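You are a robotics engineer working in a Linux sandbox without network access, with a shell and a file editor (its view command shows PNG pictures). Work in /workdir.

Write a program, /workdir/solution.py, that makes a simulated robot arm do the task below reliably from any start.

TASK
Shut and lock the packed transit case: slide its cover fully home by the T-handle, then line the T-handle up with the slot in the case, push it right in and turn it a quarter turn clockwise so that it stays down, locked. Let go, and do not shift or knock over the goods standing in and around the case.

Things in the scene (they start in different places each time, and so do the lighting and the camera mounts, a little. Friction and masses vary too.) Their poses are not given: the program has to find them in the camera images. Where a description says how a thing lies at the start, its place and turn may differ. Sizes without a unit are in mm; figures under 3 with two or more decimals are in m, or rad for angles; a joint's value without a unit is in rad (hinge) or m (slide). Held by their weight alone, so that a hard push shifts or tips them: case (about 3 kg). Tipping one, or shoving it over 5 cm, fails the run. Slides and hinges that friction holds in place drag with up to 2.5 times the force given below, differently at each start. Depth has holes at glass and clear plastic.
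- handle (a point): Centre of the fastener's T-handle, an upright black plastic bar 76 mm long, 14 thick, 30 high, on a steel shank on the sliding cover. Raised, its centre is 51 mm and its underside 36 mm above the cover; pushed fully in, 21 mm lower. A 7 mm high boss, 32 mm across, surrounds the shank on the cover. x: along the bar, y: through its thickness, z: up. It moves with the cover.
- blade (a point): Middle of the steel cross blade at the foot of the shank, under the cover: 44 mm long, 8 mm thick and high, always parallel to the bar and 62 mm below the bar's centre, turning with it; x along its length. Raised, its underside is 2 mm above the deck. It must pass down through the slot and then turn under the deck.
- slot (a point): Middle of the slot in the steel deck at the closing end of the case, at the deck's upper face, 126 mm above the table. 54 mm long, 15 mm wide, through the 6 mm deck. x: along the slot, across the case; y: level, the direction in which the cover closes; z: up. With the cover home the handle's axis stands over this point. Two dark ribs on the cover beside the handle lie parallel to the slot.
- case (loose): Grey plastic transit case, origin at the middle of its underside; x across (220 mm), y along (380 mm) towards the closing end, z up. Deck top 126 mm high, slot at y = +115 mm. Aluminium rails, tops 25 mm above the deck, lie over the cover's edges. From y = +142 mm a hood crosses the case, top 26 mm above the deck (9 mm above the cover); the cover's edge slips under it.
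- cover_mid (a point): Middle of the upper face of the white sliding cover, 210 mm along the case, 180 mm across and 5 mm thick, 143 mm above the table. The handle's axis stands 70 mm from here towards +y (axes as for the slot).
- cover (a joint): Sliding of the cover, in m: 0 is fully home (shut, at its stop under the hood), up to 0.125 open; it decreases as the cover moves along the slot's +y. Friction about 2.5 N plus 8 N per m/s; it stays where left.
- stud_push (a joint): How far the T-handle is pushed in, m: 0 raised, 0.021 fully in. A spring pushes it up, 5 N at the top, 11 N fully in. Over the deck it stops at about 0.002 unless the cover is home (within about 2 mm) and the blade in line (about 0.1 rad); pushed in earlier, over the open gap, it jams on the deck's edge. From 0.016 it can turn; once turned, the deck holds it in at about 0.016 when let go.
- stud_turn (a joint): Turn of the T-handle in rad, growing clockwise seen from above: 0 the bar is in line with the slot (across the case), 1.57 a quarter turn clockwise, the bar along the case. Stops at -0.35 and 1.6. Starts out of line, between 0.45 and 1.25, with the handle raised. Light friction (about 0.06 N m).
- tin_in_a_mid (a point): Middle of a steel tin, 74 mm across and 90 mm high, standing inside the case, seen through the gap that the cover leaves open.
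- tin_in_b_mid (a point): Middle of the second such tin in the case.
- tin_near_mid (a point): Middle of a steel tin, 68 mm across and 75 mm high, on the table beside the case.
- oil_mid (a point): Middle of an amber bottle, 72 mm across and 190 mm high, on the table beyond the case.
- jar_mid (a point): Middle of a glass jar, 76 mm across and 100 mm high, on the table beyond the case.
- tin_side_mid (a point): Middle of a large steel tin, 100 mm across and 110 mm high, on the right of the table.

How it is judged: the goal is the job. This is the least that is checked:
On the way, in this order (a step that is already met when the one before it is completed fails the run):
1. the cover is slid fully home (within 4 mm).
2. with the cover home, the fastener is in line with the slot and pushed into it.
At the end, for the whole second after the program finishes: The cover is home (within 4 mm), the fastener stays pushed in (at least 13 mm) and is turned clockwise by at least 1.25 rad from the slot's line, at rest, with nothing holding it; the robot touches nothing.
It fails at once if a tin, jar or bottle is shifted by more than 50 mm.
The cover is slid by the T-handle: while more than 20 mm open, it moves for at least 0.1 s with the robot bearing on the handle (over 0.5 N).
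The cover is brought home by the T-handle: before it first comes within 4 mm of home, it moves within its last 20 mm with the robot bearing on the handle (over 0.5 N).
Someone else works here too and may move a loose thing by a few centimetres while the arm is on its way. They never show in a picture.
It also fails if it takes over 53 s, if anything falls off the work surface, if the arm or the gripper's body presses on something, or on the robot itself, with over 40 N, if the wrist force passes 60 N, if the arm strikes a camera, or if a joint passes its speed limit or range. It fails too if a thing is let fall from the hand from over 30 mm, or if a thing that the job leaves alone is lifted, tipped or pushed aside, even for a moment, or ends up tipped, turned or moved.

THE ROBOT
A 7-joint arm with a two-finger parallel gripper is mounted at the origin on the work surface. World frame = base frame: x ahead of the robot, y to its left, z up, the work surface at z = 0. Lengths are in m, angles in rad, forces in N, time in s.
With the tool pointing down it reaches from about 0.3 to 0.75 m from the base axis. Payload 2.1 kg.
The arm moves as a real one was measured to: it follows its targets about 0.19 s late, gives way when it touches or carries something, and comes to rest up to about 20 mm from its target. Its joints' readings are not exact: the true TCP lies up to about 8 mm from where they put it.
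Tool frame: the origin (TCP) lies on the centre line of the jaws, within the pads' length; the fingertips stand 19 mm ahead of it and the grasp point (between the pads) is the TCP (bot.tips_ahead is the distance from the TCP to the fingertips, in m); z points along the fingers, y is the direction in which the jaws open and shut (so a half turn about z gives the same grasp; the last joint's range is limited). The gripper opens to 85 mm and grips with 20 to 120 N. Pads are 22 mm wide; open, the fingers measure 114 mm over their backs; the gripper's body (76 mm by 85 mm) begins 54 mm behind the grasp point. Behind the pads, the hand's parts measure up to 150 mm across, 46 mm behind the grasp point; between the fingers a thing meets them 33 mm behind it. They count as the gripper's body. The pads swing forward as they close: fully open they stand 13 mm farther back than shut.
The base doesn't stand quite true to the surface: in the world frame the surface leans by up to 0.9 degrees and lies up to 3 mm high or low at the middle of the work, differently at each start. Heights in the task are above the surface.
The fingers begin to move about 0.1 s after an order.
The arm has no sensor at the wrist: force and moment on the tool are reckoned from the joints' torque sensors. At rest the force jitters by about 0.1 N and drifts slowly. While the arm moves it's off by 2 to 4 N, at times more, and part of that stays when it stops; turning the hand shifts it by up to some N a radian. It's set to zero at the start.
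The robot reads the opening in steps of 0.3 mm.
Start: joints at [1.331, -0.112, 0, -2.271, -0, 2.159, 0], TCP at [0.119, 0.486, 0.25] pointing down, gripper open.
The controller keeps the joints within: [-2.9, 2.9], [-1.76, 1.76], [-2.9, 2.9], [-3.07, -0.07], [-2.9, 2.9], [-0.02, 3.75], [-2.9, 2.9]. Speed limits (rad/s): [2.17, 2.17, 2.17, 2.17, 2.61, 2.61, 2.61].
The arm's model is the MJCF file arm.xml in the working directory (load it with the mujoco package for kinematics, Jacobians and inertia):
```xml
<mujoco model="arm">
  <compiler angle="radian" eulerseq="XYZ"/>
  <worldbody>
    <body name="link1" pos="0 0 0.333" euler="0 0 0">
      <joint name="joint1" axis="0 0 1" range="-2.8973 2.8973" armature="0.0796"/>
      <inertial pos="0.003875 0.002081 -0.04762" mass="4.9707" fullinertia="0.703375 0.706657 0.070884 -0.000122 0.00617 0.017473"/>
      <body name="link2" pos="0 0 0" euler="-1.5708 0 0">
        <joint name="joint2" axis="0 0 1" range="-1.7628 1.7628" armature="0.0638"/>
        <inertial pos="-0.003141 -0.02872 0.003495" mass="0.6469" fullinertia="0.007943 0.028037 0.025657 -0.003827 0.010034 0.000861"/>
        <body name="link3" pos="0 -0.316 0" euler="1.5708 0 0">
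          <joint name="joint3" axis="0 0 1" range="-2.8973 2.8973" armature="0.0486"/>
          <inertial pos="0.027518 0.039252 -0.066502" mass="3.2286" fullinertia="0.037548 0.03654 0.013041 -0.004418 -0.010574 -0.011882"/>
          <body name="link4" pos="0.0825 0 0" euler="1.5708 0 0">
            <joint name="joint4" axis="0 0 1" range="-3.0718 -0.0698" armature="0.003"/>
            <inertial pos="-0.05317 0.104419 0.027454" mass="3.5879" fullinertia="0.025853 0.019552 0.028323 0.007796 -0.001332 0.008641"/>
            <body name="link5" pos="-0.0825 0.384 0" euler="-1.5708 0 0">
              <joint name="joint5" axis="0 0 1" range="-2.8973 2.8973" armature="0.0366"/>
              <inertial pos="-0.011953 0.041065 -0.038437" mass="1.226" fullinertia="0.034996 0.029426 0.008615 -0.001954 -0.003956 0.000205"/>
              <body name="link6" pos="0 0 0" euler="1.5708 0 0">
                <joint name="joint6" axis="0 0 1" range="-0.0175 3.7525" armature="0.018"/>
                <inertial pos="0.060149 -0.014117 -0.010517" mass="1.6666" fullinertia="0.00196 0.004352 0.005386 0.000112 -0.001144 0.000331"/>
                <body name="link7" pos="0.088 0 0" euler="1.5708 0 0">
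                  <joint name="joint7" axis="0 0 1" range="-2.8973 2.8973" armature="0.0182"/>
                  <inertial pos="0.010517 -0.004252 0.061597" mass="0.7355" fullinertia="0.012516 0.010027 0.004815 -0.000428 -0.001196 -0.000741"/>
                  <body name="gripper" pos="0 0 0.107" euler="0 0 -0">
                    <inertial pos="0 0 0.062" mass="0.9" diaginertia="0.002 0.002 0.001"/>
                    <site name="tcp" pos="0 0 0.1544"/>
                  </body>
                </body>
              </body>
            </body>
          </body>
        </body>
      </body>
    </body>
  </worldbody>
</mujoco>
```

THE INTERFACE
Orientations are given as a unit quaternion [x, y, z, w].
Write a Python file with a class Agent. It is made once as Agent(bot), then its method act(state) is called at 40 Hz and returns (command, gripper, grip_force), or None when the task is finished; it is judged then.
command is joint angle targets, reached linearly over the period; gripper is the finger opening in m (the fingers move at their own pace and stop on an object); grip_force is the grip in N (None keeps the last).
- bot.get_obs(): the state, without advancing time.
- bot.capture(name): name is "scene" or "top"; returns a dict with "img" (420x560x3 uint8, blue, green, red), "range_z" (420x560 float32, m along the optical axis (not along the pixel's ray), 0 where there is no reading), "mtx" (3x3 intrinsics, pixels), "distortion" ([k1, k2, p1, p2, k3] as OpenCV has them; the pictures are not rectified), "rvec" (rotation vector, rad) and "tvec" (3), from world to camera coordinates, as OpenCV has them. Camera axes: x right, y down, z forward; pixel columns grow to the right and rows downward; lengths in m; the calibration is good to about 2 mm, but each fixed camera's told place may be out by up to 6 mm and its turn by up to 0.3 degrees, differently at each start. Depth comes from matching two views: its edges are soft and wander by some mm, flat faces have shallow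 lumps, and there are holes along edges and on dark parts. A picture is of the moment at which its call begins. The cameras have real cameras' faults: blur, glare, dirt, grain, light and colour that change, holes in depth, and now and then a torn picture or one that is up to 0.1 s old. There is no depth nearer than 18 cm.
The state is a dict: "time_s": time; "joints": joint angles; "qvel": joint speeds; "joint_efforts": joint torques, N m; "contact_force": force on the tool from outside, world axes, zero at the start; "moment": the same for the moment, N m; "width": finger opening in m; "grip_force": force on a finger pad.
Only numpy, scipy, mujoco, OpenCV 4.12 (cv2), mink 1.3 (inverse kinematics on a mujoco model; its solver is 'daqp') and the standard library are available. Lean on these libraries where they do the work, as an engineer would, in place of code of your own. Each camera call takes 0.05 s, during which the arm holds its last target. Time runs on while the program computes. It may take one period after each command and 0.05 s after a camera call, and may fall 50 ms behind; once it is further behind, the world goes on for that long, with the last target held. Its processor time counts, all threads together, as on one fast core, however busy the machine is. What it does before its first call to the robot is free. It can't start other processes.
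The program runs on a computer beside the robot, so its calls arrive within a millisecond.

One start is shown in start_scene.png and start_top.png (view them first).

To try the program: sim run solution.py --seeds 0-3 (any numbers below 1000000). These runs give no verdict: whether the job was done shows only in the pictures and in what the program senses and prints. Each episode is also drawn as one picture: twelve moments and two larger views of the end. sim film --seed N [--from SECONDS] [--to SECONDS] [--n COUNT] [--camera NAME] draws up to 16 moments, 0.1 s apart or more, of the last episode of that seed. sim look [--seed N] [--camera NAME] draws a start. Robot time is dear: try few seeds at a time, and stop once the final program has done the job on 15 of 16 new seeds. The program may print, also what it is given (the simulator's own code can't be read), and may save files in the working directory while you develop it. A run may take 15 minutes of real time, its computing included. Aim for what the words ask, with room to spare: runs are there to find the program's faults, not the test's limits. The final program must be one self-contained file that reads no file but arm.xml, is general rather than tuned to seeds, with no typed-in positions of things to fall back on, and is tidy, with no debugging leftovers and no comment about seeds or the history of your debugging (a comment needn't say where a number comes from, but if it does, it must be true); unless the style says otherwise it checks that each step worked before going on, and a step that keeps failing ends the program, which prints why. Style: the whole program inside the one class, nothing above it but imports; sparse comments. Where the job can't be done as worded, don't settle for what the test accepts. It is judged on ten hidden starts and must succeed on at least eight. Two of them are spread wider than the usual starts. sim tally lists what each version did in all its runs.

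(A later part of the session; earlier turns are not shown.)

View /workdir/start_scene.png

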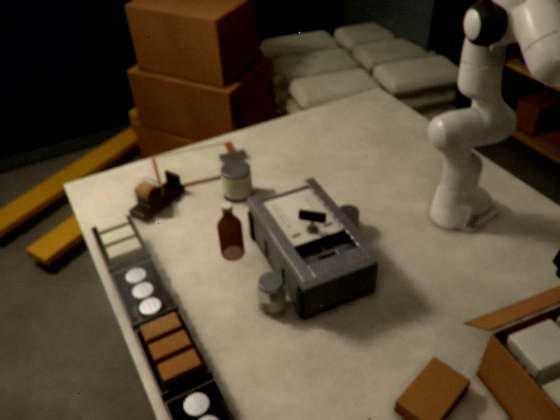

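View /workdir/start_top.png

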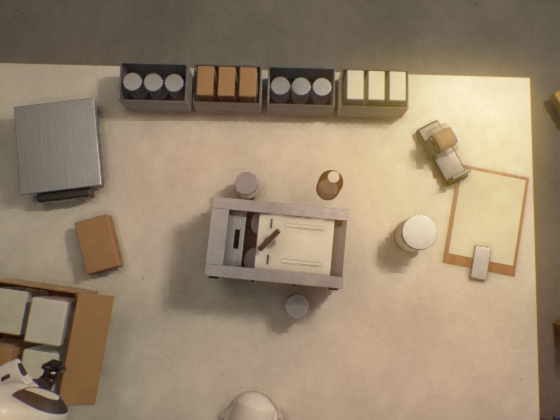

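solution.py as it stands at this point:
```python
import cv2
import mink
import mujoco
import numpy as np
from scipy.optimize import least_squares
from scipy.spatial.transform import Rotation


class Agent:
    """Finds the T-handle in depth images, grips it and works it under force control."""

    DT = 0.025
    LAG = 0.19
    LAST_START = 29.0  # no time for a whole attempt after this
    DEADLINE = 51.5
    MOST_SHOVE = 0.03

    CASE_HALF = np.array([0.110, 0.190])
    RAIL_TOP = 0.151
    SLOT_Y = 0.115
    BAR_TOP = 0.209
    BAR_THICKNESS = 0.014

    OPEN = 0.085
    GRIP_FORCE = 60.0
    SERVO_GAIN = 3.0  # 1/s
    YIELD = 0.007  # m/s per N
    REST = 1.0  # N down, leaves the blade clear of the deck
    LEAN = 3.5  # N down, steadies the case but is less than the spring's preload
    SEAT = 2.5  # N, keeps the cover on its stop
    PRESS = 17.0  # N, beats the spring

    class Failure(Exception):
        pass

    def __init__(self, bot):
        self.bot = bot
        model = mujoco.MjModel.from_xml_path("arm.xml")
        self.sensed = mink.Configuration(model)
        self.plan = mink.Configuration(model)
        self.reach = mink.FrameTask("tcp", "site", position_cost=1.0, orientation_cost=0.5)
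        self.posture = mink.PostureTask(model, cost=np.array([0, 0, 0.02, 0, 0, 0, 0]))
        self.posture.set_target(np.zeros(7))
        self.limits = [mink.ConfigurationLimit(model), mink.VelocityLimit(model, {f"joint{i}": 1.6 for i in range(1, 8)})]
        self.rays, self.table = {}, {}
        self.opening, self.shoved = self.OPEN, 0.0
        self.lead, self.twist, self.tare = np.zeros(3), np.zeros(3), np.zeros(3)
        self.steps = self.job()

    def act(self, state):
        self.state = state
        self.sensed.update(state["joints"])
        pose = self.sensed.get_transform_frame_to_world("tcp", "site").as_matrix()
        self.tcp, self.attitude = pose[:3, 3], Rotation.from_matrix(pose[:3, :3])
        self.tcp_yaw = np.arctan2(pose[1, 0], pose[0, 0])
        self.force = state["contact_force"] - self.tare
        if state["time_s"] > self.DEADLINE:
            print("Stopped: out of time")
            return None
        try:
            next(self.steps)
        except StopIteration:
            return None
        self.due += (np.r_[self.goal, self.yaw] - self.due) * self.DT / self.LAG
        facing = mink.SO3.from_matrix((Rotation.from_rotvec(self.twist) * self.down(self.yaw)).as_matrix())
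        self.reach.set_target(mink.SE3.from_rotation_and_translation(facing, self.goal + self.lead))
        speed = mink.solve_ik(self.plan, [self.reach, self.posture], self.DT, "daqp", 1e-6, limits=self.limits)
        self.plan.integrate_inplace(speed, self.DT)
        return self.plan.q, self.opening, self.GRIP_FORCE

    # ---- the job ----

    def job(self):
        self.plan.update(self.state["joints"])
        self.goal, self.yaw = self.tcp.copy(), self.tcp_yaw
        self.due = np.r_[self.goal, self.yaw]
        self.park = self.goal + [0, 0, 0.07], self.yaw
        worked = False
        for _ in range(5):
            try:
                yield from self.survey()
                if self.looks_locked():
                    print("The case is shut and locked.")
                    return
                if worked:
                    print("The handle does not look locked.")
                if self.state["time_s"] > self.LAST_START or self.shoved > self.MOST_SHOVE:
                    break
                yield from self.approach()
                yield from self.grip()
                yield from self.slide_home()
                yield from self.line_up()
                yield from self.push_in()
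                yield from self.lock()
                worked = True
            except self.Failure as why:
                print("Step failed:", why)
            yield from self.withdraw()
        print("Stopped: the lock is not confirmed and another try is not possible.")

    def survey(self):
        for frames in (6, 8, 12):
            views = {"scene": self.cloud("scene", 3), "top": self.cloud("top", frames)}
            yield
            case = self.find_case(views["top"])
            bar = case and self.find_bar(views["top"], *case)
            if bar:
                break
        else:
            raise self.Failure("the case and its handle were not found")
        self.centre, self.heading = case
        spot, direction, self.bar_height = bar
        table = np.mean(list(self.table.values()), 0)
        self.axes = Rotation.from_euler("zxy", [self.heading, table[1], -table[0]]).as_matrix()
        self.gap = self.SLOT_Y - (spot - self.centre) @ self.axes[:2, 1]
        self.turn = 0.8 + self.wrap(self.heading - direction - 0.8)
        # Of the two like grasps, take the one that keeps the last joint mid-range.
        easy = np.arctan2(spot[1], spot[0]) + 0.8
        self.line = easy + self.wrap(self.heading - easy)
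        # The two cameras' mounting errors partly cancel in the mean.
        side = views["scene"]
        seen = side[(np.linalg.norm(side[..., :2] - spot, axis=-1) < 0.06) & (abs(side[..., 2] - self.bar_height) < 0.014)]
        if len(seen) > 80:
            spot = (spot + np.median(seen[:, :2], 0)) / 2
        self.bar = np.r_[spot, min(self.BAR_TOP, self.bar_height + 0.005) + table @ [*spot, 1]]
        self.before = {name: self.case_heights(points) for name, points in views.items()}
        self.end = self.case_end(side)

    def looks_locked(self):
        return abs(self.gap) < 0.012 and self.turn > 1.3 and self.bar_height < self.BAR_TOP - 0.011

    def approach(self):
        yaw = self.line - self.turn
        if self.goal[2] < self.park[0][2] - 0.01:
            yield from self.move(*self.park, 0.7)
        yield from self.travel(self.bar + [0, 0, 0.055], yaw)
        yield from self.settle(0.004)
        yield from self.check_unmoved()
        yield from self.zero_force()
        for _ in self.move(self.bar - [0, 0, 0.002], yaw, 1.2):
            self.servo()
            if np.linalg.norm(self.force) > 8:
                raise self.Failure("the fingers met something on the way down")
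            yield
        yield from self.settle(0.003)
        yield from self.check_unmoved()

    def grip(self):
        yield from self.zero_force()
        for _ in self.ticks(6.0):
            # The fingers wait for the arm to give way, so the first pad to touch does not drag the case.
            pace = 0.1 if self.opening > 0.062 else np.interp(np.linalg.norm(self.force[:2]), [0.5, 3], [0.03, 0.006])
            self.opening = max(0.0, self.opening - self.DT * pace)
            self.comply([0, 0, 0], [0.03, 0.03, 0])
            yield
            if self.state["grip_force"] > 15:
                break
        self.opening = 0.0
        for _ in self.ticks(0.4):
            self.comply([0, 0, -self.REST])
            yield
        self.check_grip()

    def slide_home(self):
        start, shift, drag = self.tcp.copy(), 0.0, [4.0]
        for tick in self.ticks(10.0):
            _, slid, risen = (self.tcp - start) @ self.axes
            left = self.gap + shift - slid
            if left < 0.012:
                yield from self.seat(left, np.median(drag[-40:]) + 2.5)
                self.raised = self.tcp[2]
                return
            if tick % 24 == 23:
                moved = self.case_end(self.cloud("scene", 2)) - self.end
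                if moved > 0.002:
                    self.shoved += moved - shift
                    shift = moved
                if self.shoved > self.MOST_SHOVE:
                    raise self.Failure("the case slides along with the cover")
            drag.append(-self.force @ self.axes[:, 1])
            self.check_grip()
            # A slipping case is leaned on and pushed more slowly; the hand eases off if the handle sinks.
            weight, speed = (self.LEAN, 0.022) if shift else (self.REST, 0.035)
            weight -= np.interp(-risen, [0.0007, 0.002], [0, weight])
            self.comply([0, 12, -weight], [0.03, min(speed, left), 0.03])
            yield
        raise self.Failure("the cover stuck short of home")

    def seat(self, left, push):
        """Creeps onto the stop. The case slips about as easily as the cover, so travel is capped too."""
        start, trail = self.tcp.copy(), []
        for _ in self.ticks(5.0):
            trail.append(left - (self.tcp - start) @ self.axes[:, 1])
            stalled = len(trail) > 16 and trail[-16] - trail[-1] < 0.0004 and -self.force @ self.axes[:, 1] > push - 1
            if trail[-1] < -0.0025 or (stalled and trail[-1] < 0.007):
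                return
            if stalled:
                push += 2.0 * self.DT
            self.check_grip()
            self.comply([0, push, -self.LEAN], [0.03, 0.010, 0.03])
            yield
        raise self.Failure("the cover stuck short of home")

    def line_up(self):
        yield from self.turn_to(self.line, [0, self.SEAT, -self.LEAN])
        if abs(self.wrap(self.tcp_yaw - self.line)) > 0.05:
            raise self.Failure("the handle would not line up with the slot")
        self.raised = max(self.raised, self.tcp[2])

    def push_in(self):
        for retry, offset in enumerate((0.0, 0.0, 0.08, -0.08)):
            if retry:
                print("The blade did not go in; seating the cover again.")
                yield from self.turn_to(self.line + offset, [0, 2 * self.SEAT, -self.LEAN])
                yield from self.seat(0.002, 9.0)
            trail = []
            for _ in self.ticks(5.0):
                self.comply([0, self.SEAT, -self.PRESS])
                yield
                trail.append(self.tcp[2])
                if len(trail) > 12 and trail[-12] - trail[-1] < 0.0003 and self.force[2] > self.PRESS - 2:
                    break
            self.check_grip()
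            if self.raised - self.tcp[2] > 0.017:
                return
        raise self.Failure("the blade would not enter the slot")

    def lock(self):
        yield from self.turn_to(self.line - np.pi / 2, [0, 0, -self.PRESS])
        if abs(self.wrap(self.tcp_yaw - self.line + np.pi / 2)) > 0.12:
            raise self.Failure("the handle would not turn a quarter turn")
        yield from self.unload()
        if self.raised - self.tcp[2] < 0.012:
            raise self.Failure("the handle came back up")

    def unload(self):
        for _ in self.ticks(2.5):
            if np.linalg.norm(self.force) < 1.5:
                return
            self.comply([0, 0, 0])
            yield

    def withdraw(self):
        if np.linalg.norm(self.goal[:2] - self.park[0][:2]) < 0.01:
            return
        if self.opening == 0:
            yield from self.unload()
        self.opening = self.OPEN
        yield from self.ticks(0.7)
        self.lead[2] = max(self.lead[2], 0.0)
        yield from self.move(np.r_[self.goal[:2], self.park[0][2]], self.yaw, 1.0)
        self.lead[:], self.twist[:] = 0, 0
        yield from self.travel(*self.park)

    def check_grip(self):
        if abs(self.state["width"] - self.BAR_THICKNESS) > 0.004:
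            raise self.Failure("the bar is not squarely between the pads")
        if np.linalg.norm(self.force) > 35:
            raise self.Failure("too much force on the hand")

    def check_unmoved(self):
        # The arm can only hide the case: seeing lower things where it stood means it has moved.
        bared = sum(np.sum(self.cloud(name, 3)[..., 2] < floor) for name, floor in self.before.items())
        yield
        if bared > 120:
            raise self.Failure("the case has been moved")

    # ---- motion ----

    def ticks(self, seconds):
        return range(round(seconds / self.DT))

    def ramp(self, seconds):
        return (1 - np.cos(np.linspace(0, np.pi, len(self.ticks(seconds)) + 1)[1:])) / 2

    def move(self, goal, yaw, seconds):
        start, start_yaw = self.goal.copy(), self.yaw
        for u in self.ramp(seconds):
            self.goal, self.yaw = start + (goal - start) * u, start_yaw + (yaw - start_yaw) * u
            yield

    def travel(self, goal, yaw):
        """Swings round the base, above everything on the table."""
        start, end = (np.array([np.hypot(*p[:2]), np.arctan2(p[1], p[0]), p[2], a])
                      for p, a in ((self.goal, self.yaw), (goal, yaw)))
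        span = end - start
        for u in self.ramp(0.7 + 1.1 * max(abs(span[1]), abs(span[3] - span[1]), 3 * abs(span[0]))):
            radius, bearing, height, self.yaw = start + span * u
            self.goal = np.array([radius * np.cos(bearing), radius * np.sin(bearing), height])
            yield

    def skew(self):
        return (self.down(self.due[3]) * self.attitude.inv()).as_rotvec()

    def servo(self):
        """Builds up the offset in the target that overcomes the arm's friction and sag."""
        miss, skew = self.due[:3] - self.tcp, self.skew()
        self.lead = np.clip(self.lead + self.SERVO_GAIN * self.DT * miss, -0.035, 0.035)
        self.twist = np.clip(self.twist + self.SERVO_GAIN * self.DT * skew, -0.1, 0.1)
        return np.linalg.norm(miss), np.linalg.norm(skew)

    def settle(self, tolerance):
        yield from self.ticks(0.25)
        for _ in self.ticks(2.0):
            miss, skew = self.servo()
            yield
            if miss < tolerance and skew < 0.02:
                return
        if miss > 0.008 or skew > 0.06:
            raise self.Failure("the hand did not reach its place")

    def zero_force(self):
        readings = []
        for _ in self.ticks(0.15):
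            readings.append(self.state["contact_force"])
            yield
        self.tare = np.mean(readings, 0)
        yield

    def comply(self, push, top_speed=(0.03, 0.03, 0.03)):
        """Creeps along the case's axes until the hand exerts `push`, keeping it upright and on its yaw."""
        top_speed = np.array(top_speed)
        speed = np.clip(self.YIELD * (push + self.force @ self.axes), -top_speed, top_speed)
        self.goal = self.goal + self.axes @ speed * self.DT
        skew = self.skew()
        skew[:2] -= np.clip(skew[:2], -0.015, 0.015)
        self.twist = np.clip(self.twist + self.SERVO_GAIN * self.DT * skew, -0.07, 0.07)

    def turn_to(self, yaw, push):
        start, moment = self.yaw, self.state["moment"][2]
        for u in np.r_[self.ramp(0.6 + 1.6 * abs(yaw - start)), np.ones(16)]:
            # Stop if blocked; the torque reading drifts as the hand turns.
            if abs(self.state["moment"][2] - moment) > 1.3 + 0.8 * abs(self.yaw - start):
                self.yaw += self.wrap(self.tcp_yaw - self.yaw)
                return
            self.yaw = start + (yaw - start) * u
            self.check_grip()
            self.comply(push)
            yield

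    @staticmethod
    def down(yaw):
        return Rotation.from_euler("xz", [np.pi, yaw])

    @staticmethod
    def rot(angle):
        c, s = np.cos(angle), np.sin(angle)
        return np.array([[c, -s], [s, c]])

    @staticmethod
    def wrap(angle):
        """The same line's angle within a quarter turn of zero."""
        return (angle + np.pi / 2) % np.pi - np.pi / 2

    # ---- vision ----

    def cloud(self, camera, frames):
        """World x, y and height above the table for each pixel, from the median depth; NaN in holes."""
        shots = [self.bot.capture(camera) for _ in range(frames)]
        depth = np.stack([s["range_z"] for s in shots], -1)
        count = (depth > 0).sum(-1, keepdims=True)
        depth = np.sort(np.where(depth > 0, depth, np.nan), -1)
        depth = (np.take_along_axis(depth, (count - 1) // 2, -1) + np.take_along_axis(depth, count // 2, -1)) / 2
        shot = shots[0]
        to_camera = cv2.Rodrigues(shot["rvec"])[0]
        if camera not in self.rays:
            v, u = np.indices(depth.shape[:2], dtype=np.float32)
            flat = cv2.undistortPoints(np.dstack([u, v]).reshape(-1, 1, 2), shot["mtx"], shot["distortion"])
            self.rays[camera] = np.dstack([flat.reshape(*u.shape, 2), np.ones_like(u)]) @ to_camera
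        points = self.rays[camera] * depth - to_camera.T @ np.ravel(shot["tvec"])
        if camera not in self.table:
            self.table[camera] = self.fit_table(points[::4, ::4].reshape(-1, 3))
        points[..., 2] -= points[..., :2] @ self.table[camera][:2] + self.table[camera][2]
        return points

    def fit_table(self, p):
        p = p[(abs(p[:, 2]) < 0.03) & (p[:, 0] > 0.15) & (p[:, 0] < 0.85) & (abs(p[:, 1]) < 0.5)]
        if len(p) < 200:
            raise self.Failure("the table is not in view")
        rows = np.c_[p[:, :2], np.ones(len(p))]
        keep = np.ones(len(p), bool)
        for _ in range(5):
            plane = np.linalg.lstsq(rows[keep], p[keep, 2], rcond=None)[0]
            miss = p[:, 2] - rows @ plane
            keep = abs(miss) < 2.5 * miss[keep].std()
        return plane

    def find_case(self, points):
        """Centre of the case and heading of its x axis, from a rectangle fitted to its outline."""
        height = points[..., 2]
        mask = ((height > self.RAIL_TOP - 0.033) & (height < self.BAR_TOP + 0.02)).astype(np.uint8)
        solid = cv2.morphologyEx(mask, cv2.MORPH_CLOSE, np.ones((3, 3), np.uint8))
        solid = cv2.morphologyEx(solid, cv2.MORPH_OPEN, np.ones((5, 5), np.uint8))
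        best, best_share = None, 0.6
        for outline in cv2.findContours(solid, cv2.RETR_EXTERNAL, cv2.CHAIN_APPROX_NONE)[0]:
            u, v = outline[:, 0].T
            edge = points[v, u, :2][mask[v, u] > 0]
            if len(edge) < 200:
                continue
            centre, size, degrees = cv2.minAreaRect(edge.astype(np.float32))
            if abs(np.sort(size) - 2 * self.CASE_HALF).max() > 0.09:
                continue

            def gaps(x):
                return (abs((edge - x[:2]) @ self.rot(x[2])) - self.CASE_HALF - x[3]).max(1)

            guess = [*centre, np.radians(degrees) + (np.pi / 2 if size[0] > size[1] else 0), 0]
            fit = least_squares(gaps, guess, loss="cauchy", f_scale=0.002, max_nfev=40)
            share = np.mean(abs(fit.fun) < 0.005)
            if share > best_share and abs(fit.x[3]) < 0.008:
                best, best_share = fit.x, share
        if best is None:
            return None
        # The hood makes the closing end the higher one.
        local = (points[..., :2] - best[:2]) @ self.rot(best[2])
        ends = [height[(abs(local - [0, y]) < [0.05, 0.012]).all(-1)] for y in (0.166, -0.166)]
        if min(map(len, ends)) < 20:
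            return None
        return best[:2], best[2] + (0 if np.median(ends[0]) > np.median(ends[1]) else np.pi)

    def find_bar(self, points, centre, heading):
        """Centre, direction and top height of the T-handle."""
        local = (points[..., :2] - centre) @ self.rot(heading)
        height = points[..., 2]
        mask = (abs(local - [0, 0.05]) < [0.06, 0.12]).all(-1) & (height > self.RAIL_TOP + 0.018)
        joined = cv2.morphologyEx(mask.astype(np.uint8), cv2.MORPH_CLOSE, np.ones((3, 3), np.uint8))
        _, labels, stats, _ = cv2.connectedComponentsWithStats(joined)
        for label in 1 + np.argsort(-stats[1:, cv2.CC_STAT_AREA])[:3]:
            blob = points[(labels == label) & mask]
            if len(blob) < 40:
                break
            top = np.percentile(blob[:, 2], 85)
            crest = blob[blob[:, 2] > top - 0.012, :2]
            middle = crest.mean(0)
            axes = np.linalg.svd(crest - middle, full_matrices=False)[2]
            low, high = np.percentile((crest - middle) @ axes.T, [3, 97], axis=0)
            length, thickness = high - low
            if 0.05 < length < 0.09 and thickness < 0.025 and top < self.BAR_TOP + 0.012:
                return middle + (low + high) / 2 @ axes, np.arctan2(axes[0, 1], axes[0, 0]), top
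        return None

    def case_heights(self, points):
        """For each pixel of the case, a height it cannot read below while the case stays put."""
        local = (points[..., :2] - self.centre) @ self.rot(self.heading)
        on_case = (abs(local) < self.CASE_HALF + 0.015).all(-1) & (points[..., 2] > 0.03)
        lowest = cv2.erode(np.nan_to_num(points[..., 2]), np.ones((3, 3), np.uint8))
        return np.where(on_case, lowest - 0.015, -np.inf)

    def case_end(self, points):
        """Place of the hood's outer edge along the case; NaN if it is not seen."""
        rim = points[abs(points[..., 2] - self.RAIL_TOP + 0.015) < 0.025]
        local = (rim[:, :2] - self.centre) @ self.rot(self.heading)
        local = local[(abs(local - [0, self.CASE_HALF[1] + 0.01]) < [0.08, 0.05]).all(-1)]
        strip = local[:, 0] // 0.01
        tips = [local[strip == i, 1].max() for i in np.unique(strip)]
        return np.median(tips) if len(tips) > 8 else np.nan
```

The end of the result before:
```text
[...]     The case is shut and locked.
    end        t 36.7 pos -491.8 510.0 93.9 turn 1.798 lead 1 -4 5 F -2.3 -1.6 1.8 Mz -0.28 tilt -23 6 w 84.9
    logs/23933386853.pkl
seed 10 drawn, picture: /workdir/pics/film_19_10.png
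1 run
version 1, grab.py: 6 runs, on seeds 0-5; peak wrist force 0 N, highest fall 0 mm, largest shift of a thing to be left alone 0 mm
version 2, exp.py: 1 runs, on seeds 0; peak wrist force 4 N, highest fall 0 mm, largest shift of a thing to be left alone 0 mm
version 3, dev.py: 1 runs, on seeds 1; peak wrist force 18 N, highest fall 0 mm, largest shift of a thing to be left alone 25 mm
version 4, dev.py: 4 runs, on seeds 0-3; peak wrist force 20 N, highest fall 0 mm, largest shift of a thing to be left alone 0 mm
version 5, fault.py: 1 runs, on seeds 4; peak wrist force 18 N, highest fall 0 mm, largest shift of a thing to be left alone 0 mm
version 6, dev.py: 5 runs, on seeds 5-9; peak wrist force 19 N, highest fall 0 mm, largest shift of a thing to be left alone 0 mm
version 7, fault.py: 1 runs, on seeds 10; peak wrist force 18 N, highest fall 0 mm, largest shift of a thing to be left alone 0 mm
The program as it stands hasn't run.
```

```bash
cd /workdir; sed -e 's/left = self.gap + shift - slid/left = self.gap + shift - slid - 0.012/' dev.py > fault.py; sim run fault.py --seeds 7; sed -n 1,330p solution.py
```

```text
seed 7: ran (29.5 s)
  peaks (forces smoothed over 0.04 s; joint_speed as a share of its limit): {'wrist_N': 18.97, 'joint_speed': 0.43}
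  printed:
    case [ 0.5024 -0.0006 -0.072 ]
    end 194.3; t 0.5 gap 0.0876 turn 1.094 height 0.2062 [0.4989 0.0326 0.2118]
    approach   t 0.5 pos -411.5 424.6 32.9 turn 1.739 lead 0 -0 0 F -0.0 0.1 0.0 Mz 0.00 tilt -5 1 w 85.5
    bared 0
    bared 0
    grip       t 6.4 pos 0.4 0.4 -4.5 turn 1.097 lead 2 -3 6 F 0.1 1.1 0.7 Mz -0.12 tilt 1 2 w 84.9
    slide_home t 9.2 pos 4.7 2.1 -3.6 turn 1.095 lead -2 -3 9 F -3.1 -0.3 1.3 Mz -0.29 tilt 2 -11 w 13.1
    end 194.1; end 193.9; end 194.7; end 194.1; seat push 10.6 left -2.5
    line_up    t 13.9 pos 3.9 80.2 -3.7 turn 1.094 lead 3 17 2 F -0.3 -7.1 3.3 Mz -0.16 tilt -5 -15 w 13.1
    push_in    t 16.6 pos 0.1 74.4 -3.7 turn 0.002 lead -4 -2 1 F 0.4 -2.4 3.3 Mz -0.15 tilt -7 -10 w 13.1
    lock       t 18.4 pos -0.2 75.9 -25.2 turn -0.004 lead -9 2 -21 F -2.7 -3.4 18.2 Mz -0.13 tilt -6 -15 w 13.1
    withdraw   t 23.3 pos 8.2 83.2 -19.8 turn 1.570 lead -1 -1 2 F 1.3 0.0 0.5 Mz 0.09 tilt -8 10 w 13.1
    survey     t 27.7 pos -404.8 428.7 97.3 turn 1.804 lead -6 -3 6 F 2.3 0.5 0.1 Mz -0.02 tilt -25 -2 w 84.9
    case [ 5.027e-01 -2.000e-04 -7.110e-02]
    end 193.7; t 28.2 gap 0.0068 turn 1.604 height 0.1911 [0.5044 0.1111 0.1999]
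    The case is shut and locked.
    end        t 28.2 pos -410.7 429.1 97.3 turn 1.758 lead -0 -4 6 F 2.5 -0.1 0.7 Mz 0.02 tilt -25 -2 w 84.9
    logs/24039073931.pkl
seed 7 drawn, picture: /workdir/pics/film_20_7.png
1 run
import cv2
import mink
import mujoco
import numpy as np
from scipy.optimize import least_squares
from scipy.spatial.transform import Rotation


class Agent:
    """Finds the T-handle in depth images, grips it and works it under force control."""

    DT = 0.025
    LAG = 0.19
    LAST_START = 29.0  # no time for a whole attempt after this
    DEADLINE = 51.5
    MOST_SHOVE = 0.03

    CASE_HALF = np.array([0.110, 0.190])
    RAIL_TOP = 0.151
    SLOT_Y = 0.115
    BAR_TOP = 0.209
    BAR_THICKNESS = 0.014

    OPEN = 0.085
    GRIP_FORCE = 60.0
    SERVO_GAIN = 3.0  # 1/s
    YIELD = 0.007  # m/s per N
    REST = 1.0  # N down, leaves the blade clear of the deck
    LEAN = 3.5  # N down, steadies the case but is less than the spring's preload
    SEAT = 2.5  # N, keeps the cover on its stop
    PRESS = 17.0  # N, beats the spring

    class Failure(Exception):
        pass

    def __init__(self, bot):
        self.bot = bot
        model = mujoco.MjModel.from_xml_path("arm.xml")
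        self.sensed = mink.Configuration(model)
        self.plan = mink.Configuration(model)
        self.reach = mink.FrameTask("tcp", "site", position_cost=1.0, orientation_cost=0.5)
        self.posture = mink.PostureTask(model, cost=np.array([0, 0, 0.02, 0, 0, 0, 0]))
        self.posture.set_target(np.zeros(7))
        self.limits = [mink.ConfigurationLimit(model), mink.VelocityLimit(model, {f"joint{i}": 1.6 for i in range(1, 8)})]
        self.rays, self.table = {}, {}
        self.opening, self.shoved = self.OPEN, 0.0
        self.lead, self.twist, self.tare = np.zeros(3), np.zeros(3), np.zeros(3)
        self.steps = self.job()

    def act(self, state):
        self.state = state
        self.sensed.update(state["joints"])
        pose = self.sensed.get_transform_frame_to_world("tcp", "site").as_matrix()
        self.tcp, self.attitude = pose[:3, 3], Rotation.from_matrix(pose[:3, :3])
        self.tcp_yaw = np.arctan2(pose[1, 0], pose[0, 0])
        self.force = state["contact_force"] - self.tare
        if state["time_s"] > self.DEADLINE:
            print("Stopped: out of time")
            return None
        try:
            next(self.steps)
        except StopIteration:
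            return None
        self.due += (np.r_[self.goal, self.yaw] - self.due) * self.DT / self.LAG
        facing = mink.SO3.from_matrix((Rotation.from_rotvec(self.twist) * self.down(self.yaw)).as_matrix())
        self.reach.set_target(mink.SE3.from_rotation_and_translation(facing, self.goal + self.lead))
        speed = mink.solve_ik(self.plan, [self.reach, self.posture], self.DT, "daqp", 1e-6, limits=self.limits)
        self.plan.integrate_inplace(speed, self.DT)
        return self.plan.q, self.opening, self.GRIP_FORCE

    # ---- the job ----

    def job(self):
        self.plan.update(self.state["joints"])
        self.goal, self.yaw = self.tcp.copy(), self.tcp_yaw
        self.due = np.r_[self.goal, self.yaw]
        self.park = self.goal + [0, 0, 0.07], self.yaw
        worked = False
        for _ in range(5):
            try:
                yield from self.survey()
                if self.looks_locked():
                    print("The case is shut and locked.")
                    return
                if worked:
                    print("The handle does not look locked.")
                if self.state["time_s"] > self.LAST_START or self.shoved > self.MOST_SHOVE:
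                    break
                yield from self.approach()
                yield from self.grip()
                yield from self.slide_home()
                yield from self.line_up()
                yield from self.push_in()
                yield from self.lock()
                worked = True
            except self.Failure as why:
                print("Step failed:", why)
            yield from self.withdraw()
        print("Stopped: the lock is not confirmed and another try is not possible.")

    def survey(self):
        for frames in (6, 8, 12):
            views = {"scene": self.cloud("scene", 3), "top": self.cloud("top", frames)}
            yield
            case = self.find_case(views["top"])
            bar = case and self.find_bar(views["top"], *case)
            if bar:
                break
        else:
            raise self.Failure("the case and its handle were not found")
        self.centre, self.heading = case
        spot, direction, self.bar_height = bar
        table = np.mean(list(self.table.values()), 0)
        self.axes = Rotation.from_euler("zxy", [self.heading, table[1], -table[0]]).as_matrix()
        self.gap = self.SLOT_Y - (spot - self.centre) @ self.axes[:2, 1]
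        self.turn = 0.8 + self.wrap(self.heading - direction - 0.8)
        # Of the two like grasps, take the one that keeps the last joint mid-range.
        easy = np.arctan2(spot[1], spot[0]) + 0.8
        self.line = easy + self.wrap(self.heading - easy)
        # The two cameras' mounting errors partly cancel in the mean.
        side = views["scene"]
        seen = side[(np.linalg.norm(side[..., :2] - spot, axis=-1) < 0.06) & (abs(side[..., 2] - self.bar_height) < 0.014)]
        if len(seen) > 80:
            spot = (spot + np.median(seen[:, :2], 0)) / 2
        self.bar = np.r_[spot, min(self.BAR_TOP, self.bar_height + 0.005) + table @ [*spot, 1]]
        self.before = {name: self.case_heights(points) for name, points in views.items()}
        self.end = self.case_end(side)

    def looks_locked(self):
        return abs(self.gap) < 0.012 and self.turn > 1.3 and self.bar_height < self.BAR_TOP - 0.011

    def approach(self):
        yaw = self.line - self.turn
        if self.goal[2] < self.park[0][2] - 0.01:
            yield from self.move(*self.park, 0.7)
        yield from self.travel(self.bar + [0, 0, 0.055], yaw)
        yield from self.settle(0.004)
        yield from self.check_unmoved()
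        yield from self.zero_force()
        for _ in self.move(self.bar - [0, 0, 0.002], yaw, 1.2):
            self.servo()
            if np.linalg.norm(self.force) > 8:
                raise self.Failure("the fingers met something on the way down")
            yield
        yield from self.settle(0.003)
        yield from self.check_unmoved()

    def grip(self):
        yield from self.zero_force()
        for _ in self.ticks(6.0):
            # The fingers wait for the arm to give way, so the first pad to touch does not drag the case.
            pace = 0.1 if self.opening > 0.062 else np.interp(np.linalg.norm(self.force[:2]), [0.5, 3], [0.03, 0.006])
            self.opening = max(0.0, self.opening - self.DT * pace)
            self.comply([0, 0, 0], [0.03, 0.03, 0])
            yield
            if self.state["grip_force"] > 15:
                break
        self.opening = 0.0
        for _ in self.ticks(0.4):
            self.comply([0, 0, -self.REST])
            yield
        self.check_grip()

    def slide_home(self):
        start, shift, drag = self.tcp.copy(), 0.0, [4.0]
        for tick in self.ticks(10.0):
            _, slid, risen = (self.tcp - start) @ self.axes
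            left = self.gap + shift - slid
            if left < 0.012:
                yield from self.seat(left, np.median(drag[-40:]) + 2.5)
                self.raised = self.tcp[2]
                return
            if tick % 24 == 23:
                moved = self.case_end(self.cloud("scene", 2)) - self.end
                if moved > 0.002:
                    self.shoved += moved - shift
                    shift = moved
                if self.shoved > self.MOST_SHOVE:
                    raise self.Failure("the case slides along with the cover")
            drag.append(-self.force @ self.axes[:, 1])
            self.check_grip()
            # A slipping case is leaned on and pushed more slowly; the hand eases off if the handle sinks.
            weight, speed = (self.LEAN, 0.022) if shift else (self.REST, 0.035)
            weight -= np.interp(-risen, [0.0007, 0.002], [0, weight])
            self.comply([0, 12, -weight], [0.03, min(speed, left), 0.03])
            yield
        raise self.Failure("the cover stuck short of home")

    def seat(self, left, push):
        """Creeps onto the stop. The case slips about as easily as the cover, so travel is capped too."""
        start, trail = self.tcp.copy(), []
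        for _ in self.ticks(5.0):
            trail.append(left - (self.tcp - start) @ self.axes[:, 1])
            stalled = len(trail) > 16 and trail[-16] - trail[-1] < 0.0004 and -self.force @ self.axes[:, 1] > push - 1
            if trail[-1] < -0.0025 or (stalled and trail[-1] < 0.007):
                return
            if stalled:
                push += 2.0 * self.DT
            self.check_grip()
            self.comply([0, push, -self.LEAN], [0.03, 0.010, 0.03])
            yield
        raise self.Failure("the cover stuck short of home")

    def line_up(self):
        yield from self.turn_to(self.line, [0, self.SEAT, -self.LEAN])
        if abs(self.wrap(self.tcp_yaw - self.line)) > 0.05:
            raise self.Failure("the handle would not line up with the slot")
        self.raised = max(self.raised, self.tcp[2])

    def push_in(self):
        for retry, offset in enumerate((0.0, 0.0, 0.08, -0.08)):
            if retry:
                print("The blade did not go in; seating the cover again.")
                yield from self.turn_to(self.line + offset, [0, 2 * self.SEAT, -self.LEAN])
                yield from self.seat(0.002, 9.0)
            trail = []
            for _ in self.ticks(5.0):
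                self.comply([0, self.SEAT, -self.PRESS])
                yield
                trail.append(self.tcp[2])
                if len(trail) > 12 and trail[-12] - trail[-1] < 0.0003 and self.force[2] > self.PRESS - 2:
                    break
            self.check_grip()
            if self.raised - self.tcp[2] > 0.017:
                return
        raise self.Failure("the blade would not enter the slot")

    def lock(self):
        yield from self.turn_to(self.line - np.pi / 2, [0, 0, -self.PRESS])
        if abs(self.wrap(self.tcp_yaw - self.line + np.pi / 2)) > 0.12:
            raise self.Failure("the handle would not turn a quarter turn")
        yield from self.unload()
        if self.raised - self.tcp[2] < 0.012:
            raise self.Failure("the handle came back up")

    def unload(self):
        for _ in self.ticks(2.5):
            if np.linalg.norm(self.force) < 1.5:
                return
            self.comply([0, 0, 0])
            yield

    def withdraw(self):
        if np.linalg.norm(self.goal[:2] - self.park[0][:2]) < 0.01:
            return
        if self.opening == 0:
            yield from self.unload()
        self.opening = self.OPEN
        yield from self.ticks(0.7)
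        self.lead[2] = max(self.lead[2], 0.0)
        yield from self.move(np.r_[self.goal[:2], self.park[0][2]], self.yaw, 1.0)
        self.lead[:], self.twist[:] = 0, 0
        yield from self.travel(*self.park)

    def check_grip(self):
        if abs(self.state["width"] - self.BAR_THICKNESS) > 0.004:
            raise self.Failure("the bar is not squarely between the pads")
        if np.linalg.norm(self.force) > 35:
            raise self.Failure("too much force on the hand")

    def check_unmoved(self):
        # The arm can only hide the case: seeing lower things where it stood means it has moved.
        bared = sum(np.sum(self.cloud(name, 3)[..., 2] < floor) for name, floor in self.before.items())
        yield
        if bared > 120:
            raise self.Failure("the case has been moved")

    # ---- motion ----

    def ticks(self, seconds):
        return range(round(seconds / self.DT))

    def ramp(self, seconds):
        return (1 - np.cos(np.linspace(0, np.pi, len(self.ticks(seconds)) + 1)[1:])) / 2

    def move(self, goal, yaw, seconds):
        start, start_yaw = self.goal.copy(), self.yaw
        for u in self.ramp(seconds):
            self.goal, self.yaw = start + (goal - start) * u, start_yaw + (yaw - start_yaw) * u
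            yield

    def travel(self, goal, yaw):
        """Swings round the base, above everything on the table."""
        start, end = (np.array([np.hypot(*p[:2]), np.arctan2(p[1], p[0]), p[2], a])
                      for p, a in ((self.goal, self.yaw), (goal, yaw)))
        span = end - start
        for u in self.ramp(0.7 + 1.1 * max(abs(span[1]), abs(span[3] - span[1]), 3 * abs(span[0]))):
            radius, bearing, height, self.yaw = start + span * u
            self.goal = np.array([radius * np.cos(bearing), radius * np.sin(bearing), height])
            yield

    def skew(self):
        return (self.down(self.due[3]) * self.attitude.inv()).as_rotvec()

    def servo(self):
        """Builds up the offset in the target that overcomes the arm's friction and sag."""
        miss, skew = self.due[:3] - self.tcp, self.skew()
        self.lead = np.clip(self.lead + self.SERVO_GAIN * self.DT * miss, -0.035, 0.035)
        self.twist = np.clip(self.twist + self.SERVO_GAIN * self.DT * skew, -0.1, 0.1)
        return np.linalg.norm(miss), np.linalg.norm(skew)

    def settle(self, tolerance):
        yield from self.ticks(0.25)
        for _ in self.ticks(2.0):
            miss, skew = self.servo()
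            yield
            if miss < tolerance and skew < 0.02:
                return
        if miss > 0.008 or skew > 0.06:
            raise self.Failure("the hand did not reach its place")

    def zero_force(self):
        readings = []
        for _ in self.ticks(0.15):
            readings.append(self.state["contact_force"])
            yield
        self.tare = np.mean(readings, 0)
        yield

    def comply(self, push, top_speed=(0.03, 0.03, 0.03)):
        """Creeps along the case's axes until the hand exerts `push`, keeping it upright and on its yaw."""
        top_speed = np.array(top_speed)
        speed = np.clip(self.YIELD * (push + self.force @ self.axes), -top_speed, top_speed)
        self.goal = self.goal + self.axes @ speed * self.DT
        skew = self.skew()
        skew[:2] -= np.clip(skew[:2], -0.015, 0.015)
        self.twist = np.clip(self.twist + self.SERVO_GAIN * self.DT * skew, -0.07, 0.07)

    def turn_to(self, yaw, push):
        start, moment = self.yaw, self.state["moment"][2]
```

```bash
cd /workdir; python - <<'E'
s=open('solution.py').read()
def rep(a,b):
    global s
    assert s.count(a)==1,a
    s=s.replace(a,b)
rep('''                yield from self.seat(left, np.median(drag[-40:]) + 2.5)
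''','''                self.shut_force = np.median(drag[-40:]) + 2.5
                yield from self.seat(left, self.shut_force)
''')
rep("self.seat(0.002, 9.0)","self.seat(0.002, self.shut_force)")
rep("np.pi / 2, [0, 0, -self.PRESS])","np.pi / 2, [0, self.SEAT, -self.PRESS])")
rep('''        yield from self.unload()
        if self.raised''','''        # The blade has play in the slot; take it up while the press holds the case on the table.
        for _ in self.ticks(1.0):
            self.comply([0, min(self.shut_force, 9.0), -self.PRESS])
            yield
        yield from self.unload()
        if self.raised''')
rep("LAST_START = 29.0","LAST_START = 28.0")
rep('''        seen = side[(np.linalg.norm(side[..., :2] - spot, axis=-1) < 0.06) & (abs(side[..., 2] - self.bar_height) < 0.014)]
''','''        near = np.linalg.norm(side[..., :2] - spot, axis=-1) < 0.06
        seen = side[near & (abs(side[..., 2] - self.bar_height) < 0.014)]
''')
rep('''        self.limits = [mink.ConfigurationLimit(model), mink.VelocityLimit(model, {f"joint{i}": 1.6 for i in range(1, 8)})]
''','''        speeds = {f"joint{i}": 1.6 for i in range(1, 8)}
        self.limits = [mink.ConfigurationLimit(model), mink.VelocityLimit(model, speeds)]
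''')
open('solution.py','w').write(s)
E
python mkdev.py; sed -e 's/left = self.gap + shift - slid/left = self.gap + shift - slid - 0.016/' dev.py > fault.py; sim run fault.py --seeds 7
```

```text
seed 7: ran (33.51 s, 0.06 s of it while the program computed)
  peaks (forces smoothed over 0.04 s; joint_speed as a share of its limit): {'wrist_N': 19.46, 'joint_speed': 0.43}
  printed:
    case [ 0.5024 -0.0006 -0.072 ]
    end 194.3; t 0.5 gap 0.0876 turn 1.094 height 0.2062 [0.4989 0.0326 0.2118]
    approach   t 0.5 pos -411.5 424.6 32.9 turn 1.739 lead 0 -0 0 F -0.0 0.1 0.0 Mz 0.00 tilt -5 1 w 85.5
    bared 0
    bared 0
    grip       t 6.4 pos 0.4 0.4 -4.5 turn 1.097 lead 2 -3 6 F 0.3 0.9 0.8 Mz -0.13 tilt 1 2 w 84.9
    slide_home t 9.2 pos 4.8 2.0 -3.7 turn 1.095 lead -1 -2 8 F -3.3 -0.1 2.3 Mz -0.28 tilt 2 -10 w 13.1
    end 194.1; end 193.8; end 194.4; end 193.8; seat push 10.5 left -2.6
    line_up    t 13.8 pos 4.0 76.1 -3.8 turn 1.094 lead 3 17 1 F -0.4 -7.2 3.4 Mz -0.15 tilt -5 -16 w 13.1
    push_in    t 16.5 pos 0.2 70.6 -3.7 turn 0.003 lead -5 -1 1 F 0.2 -2.3 3.2 Mz -0.12 tilt -8 -9 w 13.1
    The blade did not go in; seating the cover again.
    seat push 10.5 left -2.6
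    lock       t 21.3 pos 0.1 76.2 -25.2 turn -0.001 lead -10 4 -21 F -3.0 -2.5 17.8 Mz -0.00 tilt -8 -11 w 13.1
    withdraw   t 27.3 pos 8.0 86.4 -19.8 turn 1.576 lead -2 -3 2 F 1.3 -0.0 -0.0 Mz 0.18 tilt -13 7 w 13.1
    survey     t 31.7 pos -403.8 428.5 97.3 turn 1.803 lead -7 -3 6 F 1.5 1.4 -0.2 Mz 0.02 tilt -26 -7 w 84.9
    case [ 0.5029 -0.0006 -0.0721]
    end 194.6; t 32.2 gap 0.0036 turn 1.614 height 0.1913 [0.5051 0.1151 0.2002]
    The case is shut and locked.
    end        t 32.2 pos -409.7 428.9 97.3 turn 1.757 lead -1 -3 6 F 1.8 1.5 0.6 Mz 0.01 tilt -26 -8 w 84.9
    logs/24173724976.pkl
seed 7 drawn, picture: /workdir/pics/film_21_7.png
1 run
```

```bash
cd /workdir; sim run solution.py --seeds 101-104; sim run solution.py --seeds 105-108; sim tally | tail -2
```

```text
seed 101: ran (30.5 s)
  peaks (forces smoothed over 0.04 s; joint_speed as a share of its limit): {'wrist_N': 19.38, 'joint_speed': 0.44}
  printed:
    The case is shut and locked.
seed 102: ran (31.37 s)
  peaks (forces smoothed over 0.04 s; joint_speed as a share of its limit): {'wrist_N': 18.89, 'joint_speed': 0.44}
  printed:
    The case is shut and locked.
seed 103: ran (29.85 s)
  peaks (forces smoothed over 0.04 s; joint_speed as a share of its limit): {'wrist_N': 19.34, 'joint_speed': 0.45}
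  printed:
    The case is shut and locked.
seed 104: ran (31.77 s)
  peaks (forces smoothed over 0.04 s; joint_speed as a share of its limit): {'wrist_N': 18.51, 'joint_speed': 0.42}
  printed:
    The case is shut and locked.
seed 101 drawn, picture: /workdir/pics/film_25_101.png
seed 102 drawn, picture: /workdir/pics/film_25_102.png
seed 103 drawn, picture: /workdir/pics/film_25_103.png
seed 104 drawn, picture: /workdir/pics/film_25_104.png
4 run
seed 105: ran (29.85 s)
  peaks (forces smoothed over 0.04 s; joint_speed as a share of its limit): {'wrist_N': 18.67, 'joint_speed': 0.43}
  printed:
    The case is shut and locked.
seed 106: ran (30.65 s)
  peaks (forces smoothed over 0.04 s; joint_speed as a share of its limit): {'wrist_N': 19.39, 'joint_speed': 0.46}
  printed:
    The case is shut and locked.
seed 107: ran (29.07 s)
  peaks (forces smoothed over 0.04 s; joint_speed as a share of its limit): {'wrist_N': 18.3, 'joint_speed': 0.46}
  printed:
    The case is shut and locked.
seed 108: ran (29.55 s)
  peaks (forces smoothed over 0.04 s; joint_speed as a share of its limit): {'wrist_N': 18.04, 'joint_speed': 0.45}
  printed:
    The case is shut and locked.
seed 105 drawn, picture: /workdir/pics/film_29_105.png
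seed 106 drawn, picture: /workdir/pics/film_29_106.png
seed 107 drawn, picture: /workdir/pics/film_29_107.png
seed 108 drawn, picture: /workdir/pics/film_29_108.png
4 run
version 9, fault.py: 1 runs, on seeds 7; peak wrist force 20 N, highest fall 0 mm, largest shift of a thing to be left alone 0 mm
version 10, solution.py as it stands: 8 runs, on seeds 101-108; peak wrist force 19 N, highest fall 0 mm, largest shift of a thing to be left alone 0 mm
```

```bash
cd /workdir; sim run solution.py --seeds 109-112; sim run solution.py --seeds 113-116; sim tally | tail -1; python - <<'E'
import cv2,glob,numpy as np
t=[]
for s in range(101,117):
    im=cv2.imread(glob.glob(f'pics/film_*_{s}.png')[0])[675:,600:]
    c=cv2.resize(im[150:420,170:480],None,fx=1.55,fy=1.55,interpolation=cv2.INTER_CUBIC);cv2.putText(c,str(s),(5,20),0,.7,(0,255,255),2);t.append(c)
cv2.imwrite('ends.png',np.vstack([np.hstack(t[i:i+4]) for i in range(0,16,4)]))
E
```

View /workdir/ends.png

```text
seed 109: ran (30.45 s)
  peaks (forces smoothed over 0.04 s; joint_speed as a share of its limit): {'wrist_N': 18.15, 'joint_speed': 0.45}
  printed:
    The case is shut and locked.
seed 110: ran (29.95 s)
  peaks (forces smoothed over 0.04 s; joint_speed as a share of its limit): {'wrist_N': 18.44, 'joint_speed': 0.42}
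  printed:
    The case is shut and locked.
seed 111: ran (29.72 s)
  peaks (forces smoothed over 0.04 s; joint_speed as a share of its limit): {'wrist_N': 19.11, 'joint_speed': 0.45}
  printed:
    The case is shut and locked.
seed 112: ran (30.15 s)
  peaks (forces smoothed over 0.04 s; joint_speed as a share of its limit): {'wrist_N': 18.9, 'joint_speed': 0.43}
  printed:
    The case is shut and locked.
seed 109 drawn, picture: /workdir/pics/film_33_109.png
seed 110 drawn, picture: /workdir/pics/film_33_110.png
seed 111 drawn, picture: /workdir/pics/film_33_111.png
seed 112 drawn, picture: /workdir/pics/film_33_112.png
4 run
seed 113: ran (31.52 s)
  peaks (forces smoothed over 0.04 s; joint_speed as a share of its limit): {'wrist_N': 18.74, 'joint_speed': 0.46}
  printed:
    The case is shut and locked.
seed 114: ran (30.17 s)
  peaks (forces smoothed over 0.04 s; joint_speed as a share of its limit): {'wrist_N': 18.72, 'joint_speed': 0.47}
  printed:
    The case is shut and locked.
seed 115: ran (28.85 s)
  peaks (forces smoothed over 0.04 s; joint_speed as a share of its limit): {'wrist_N': 18.36, 'joint_speed': 0.42}
  printed:
    The case is shut and locked.
seed 116: ran (30.25 s)
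  peaks (forces smoothed over 0.04 s; joint_speed as a share of its limit): {'wrist_N': 18.97, 'joint_speed': 0.44}
  printed:
    The case is shut and locked.
seed 113 drawn, picture: /workdir/pics/film_37_113.png
seed 114 drawn, picture: /workdir/pics/film_37_114.png
seed 115 drawn, picture: /workdir/pics/film_37_115.png
seed 116 drawn, picture: /workdir/pics/film_37_116.png
4 run
version 10, solution.py as it stands: 16 runs, on seeds 101-116; peak wrist force 19 N, highest fall 0 mm, largest shift of a thing to be left alone 0 mm
```

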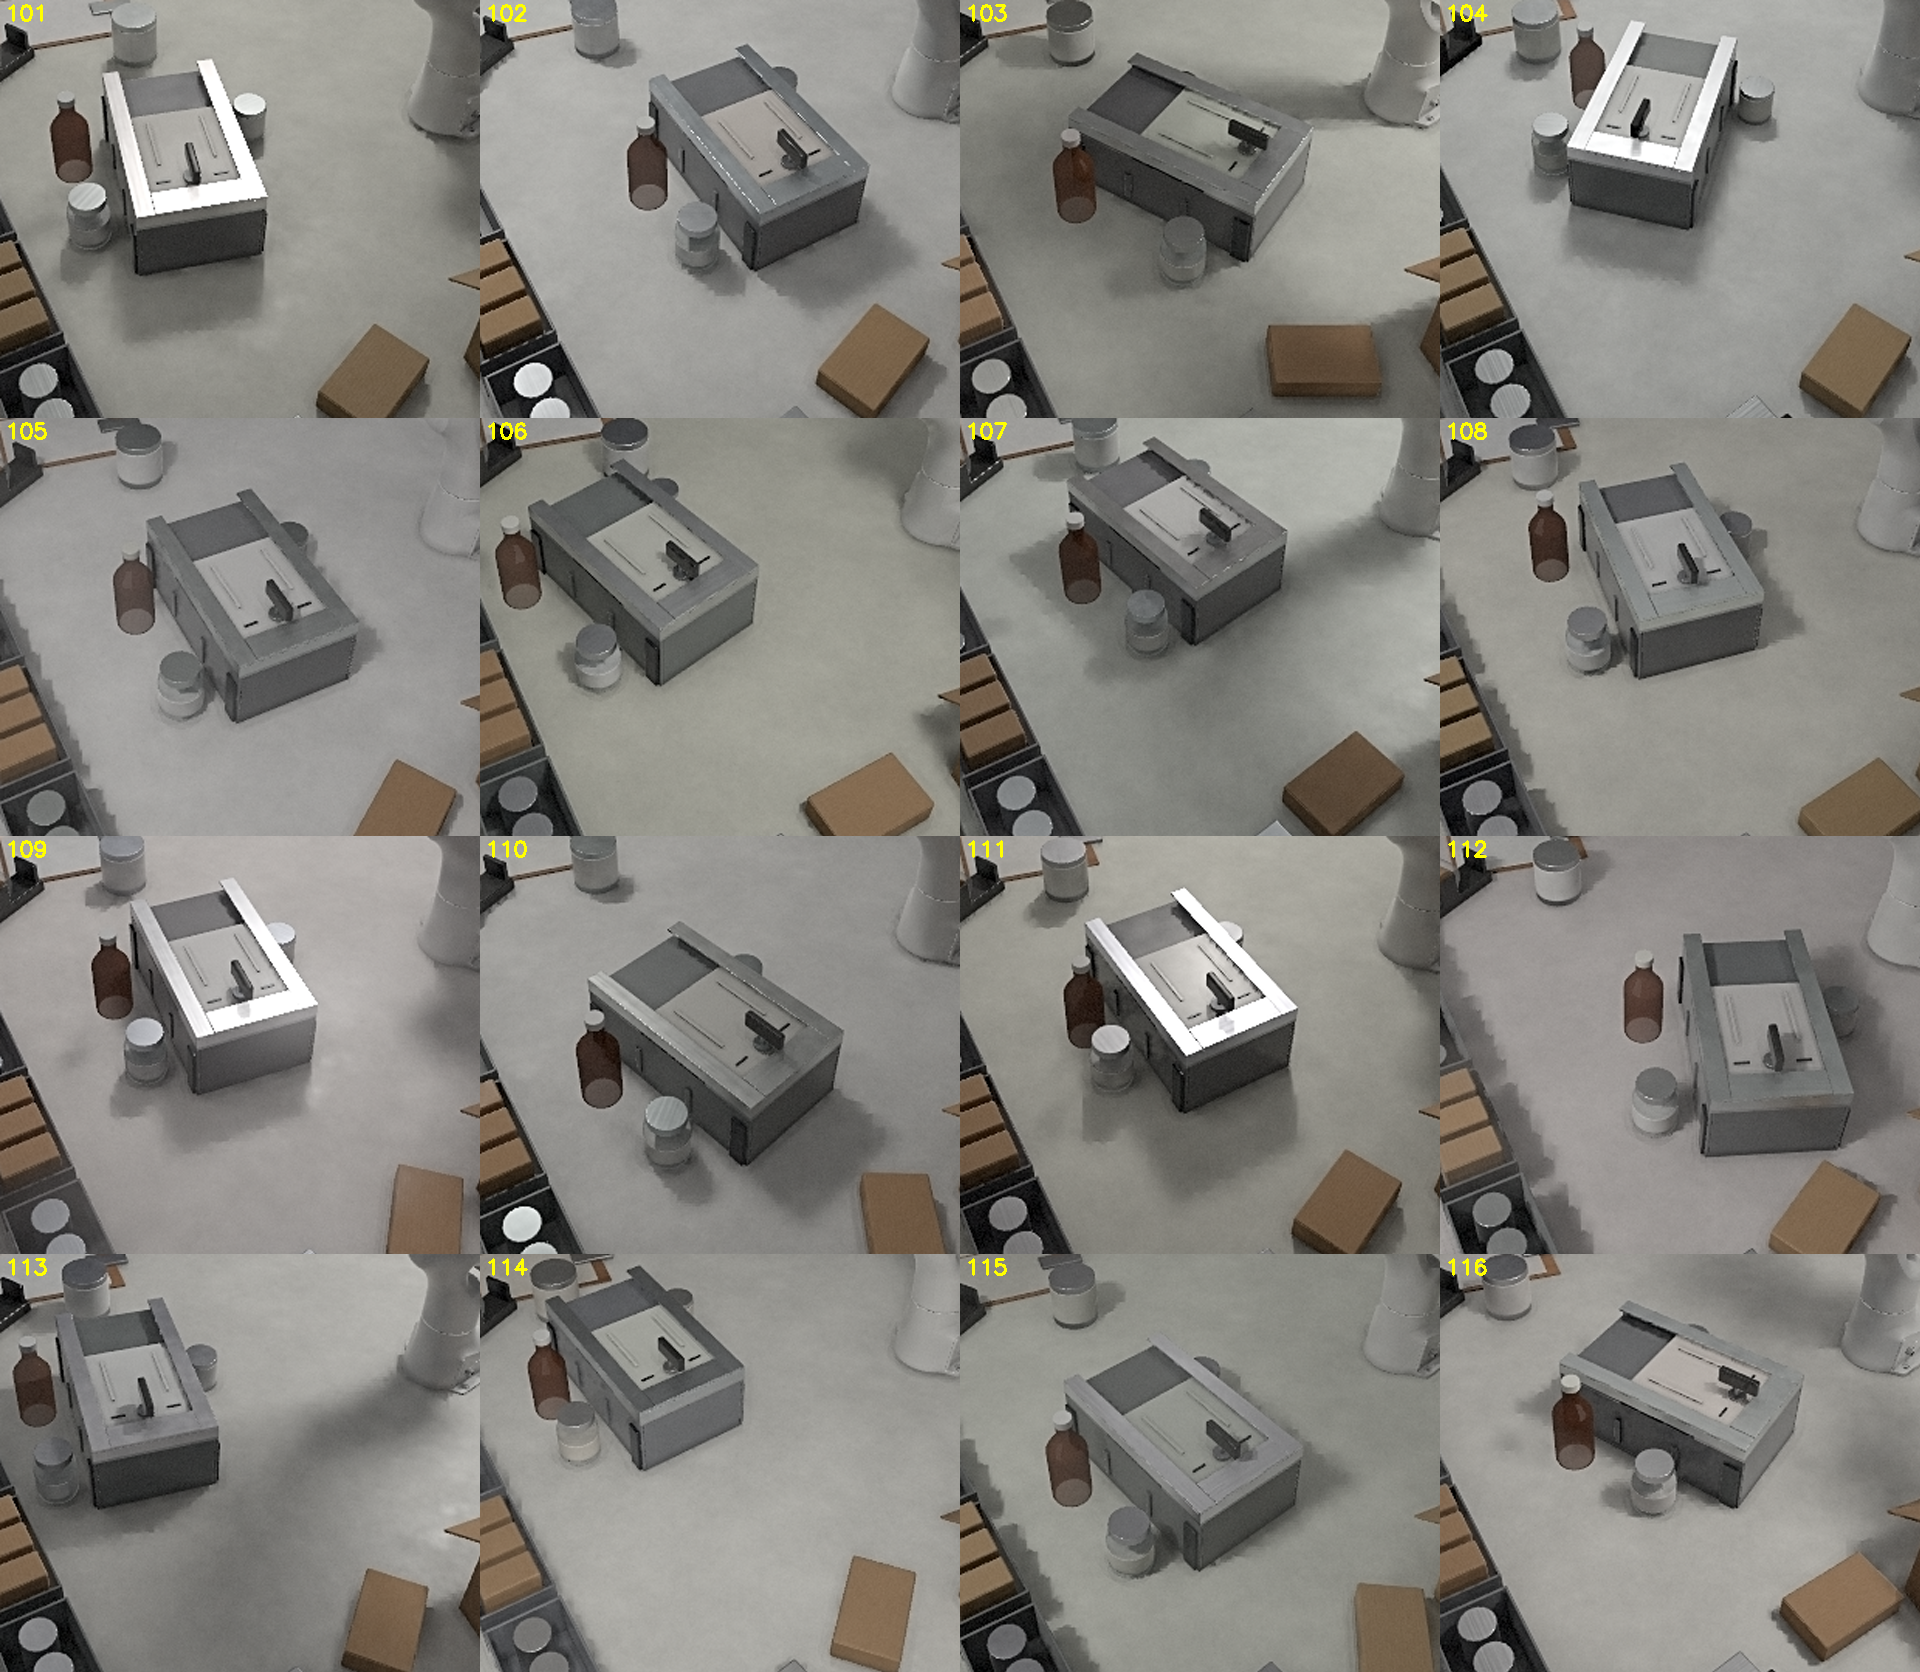

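```bash
cd /workdir; rm -rf data logs __pycache__ base.py dev.py exp.py exp.pkl fault.py grab.py mkdev.py off*.py show.py view*.py a.png b.png c.png; ls; sim tally | tail -1
```

```text
arm.xml
ends.png
pics
solution.py
start_scene.png
start_top.png
version 10, solution.py as it stands: 16 runs, on seeds 101-116; peak wrist force 19 N, highest fall 0 mm, largest shift of a thing to be left alone 0 mm
```

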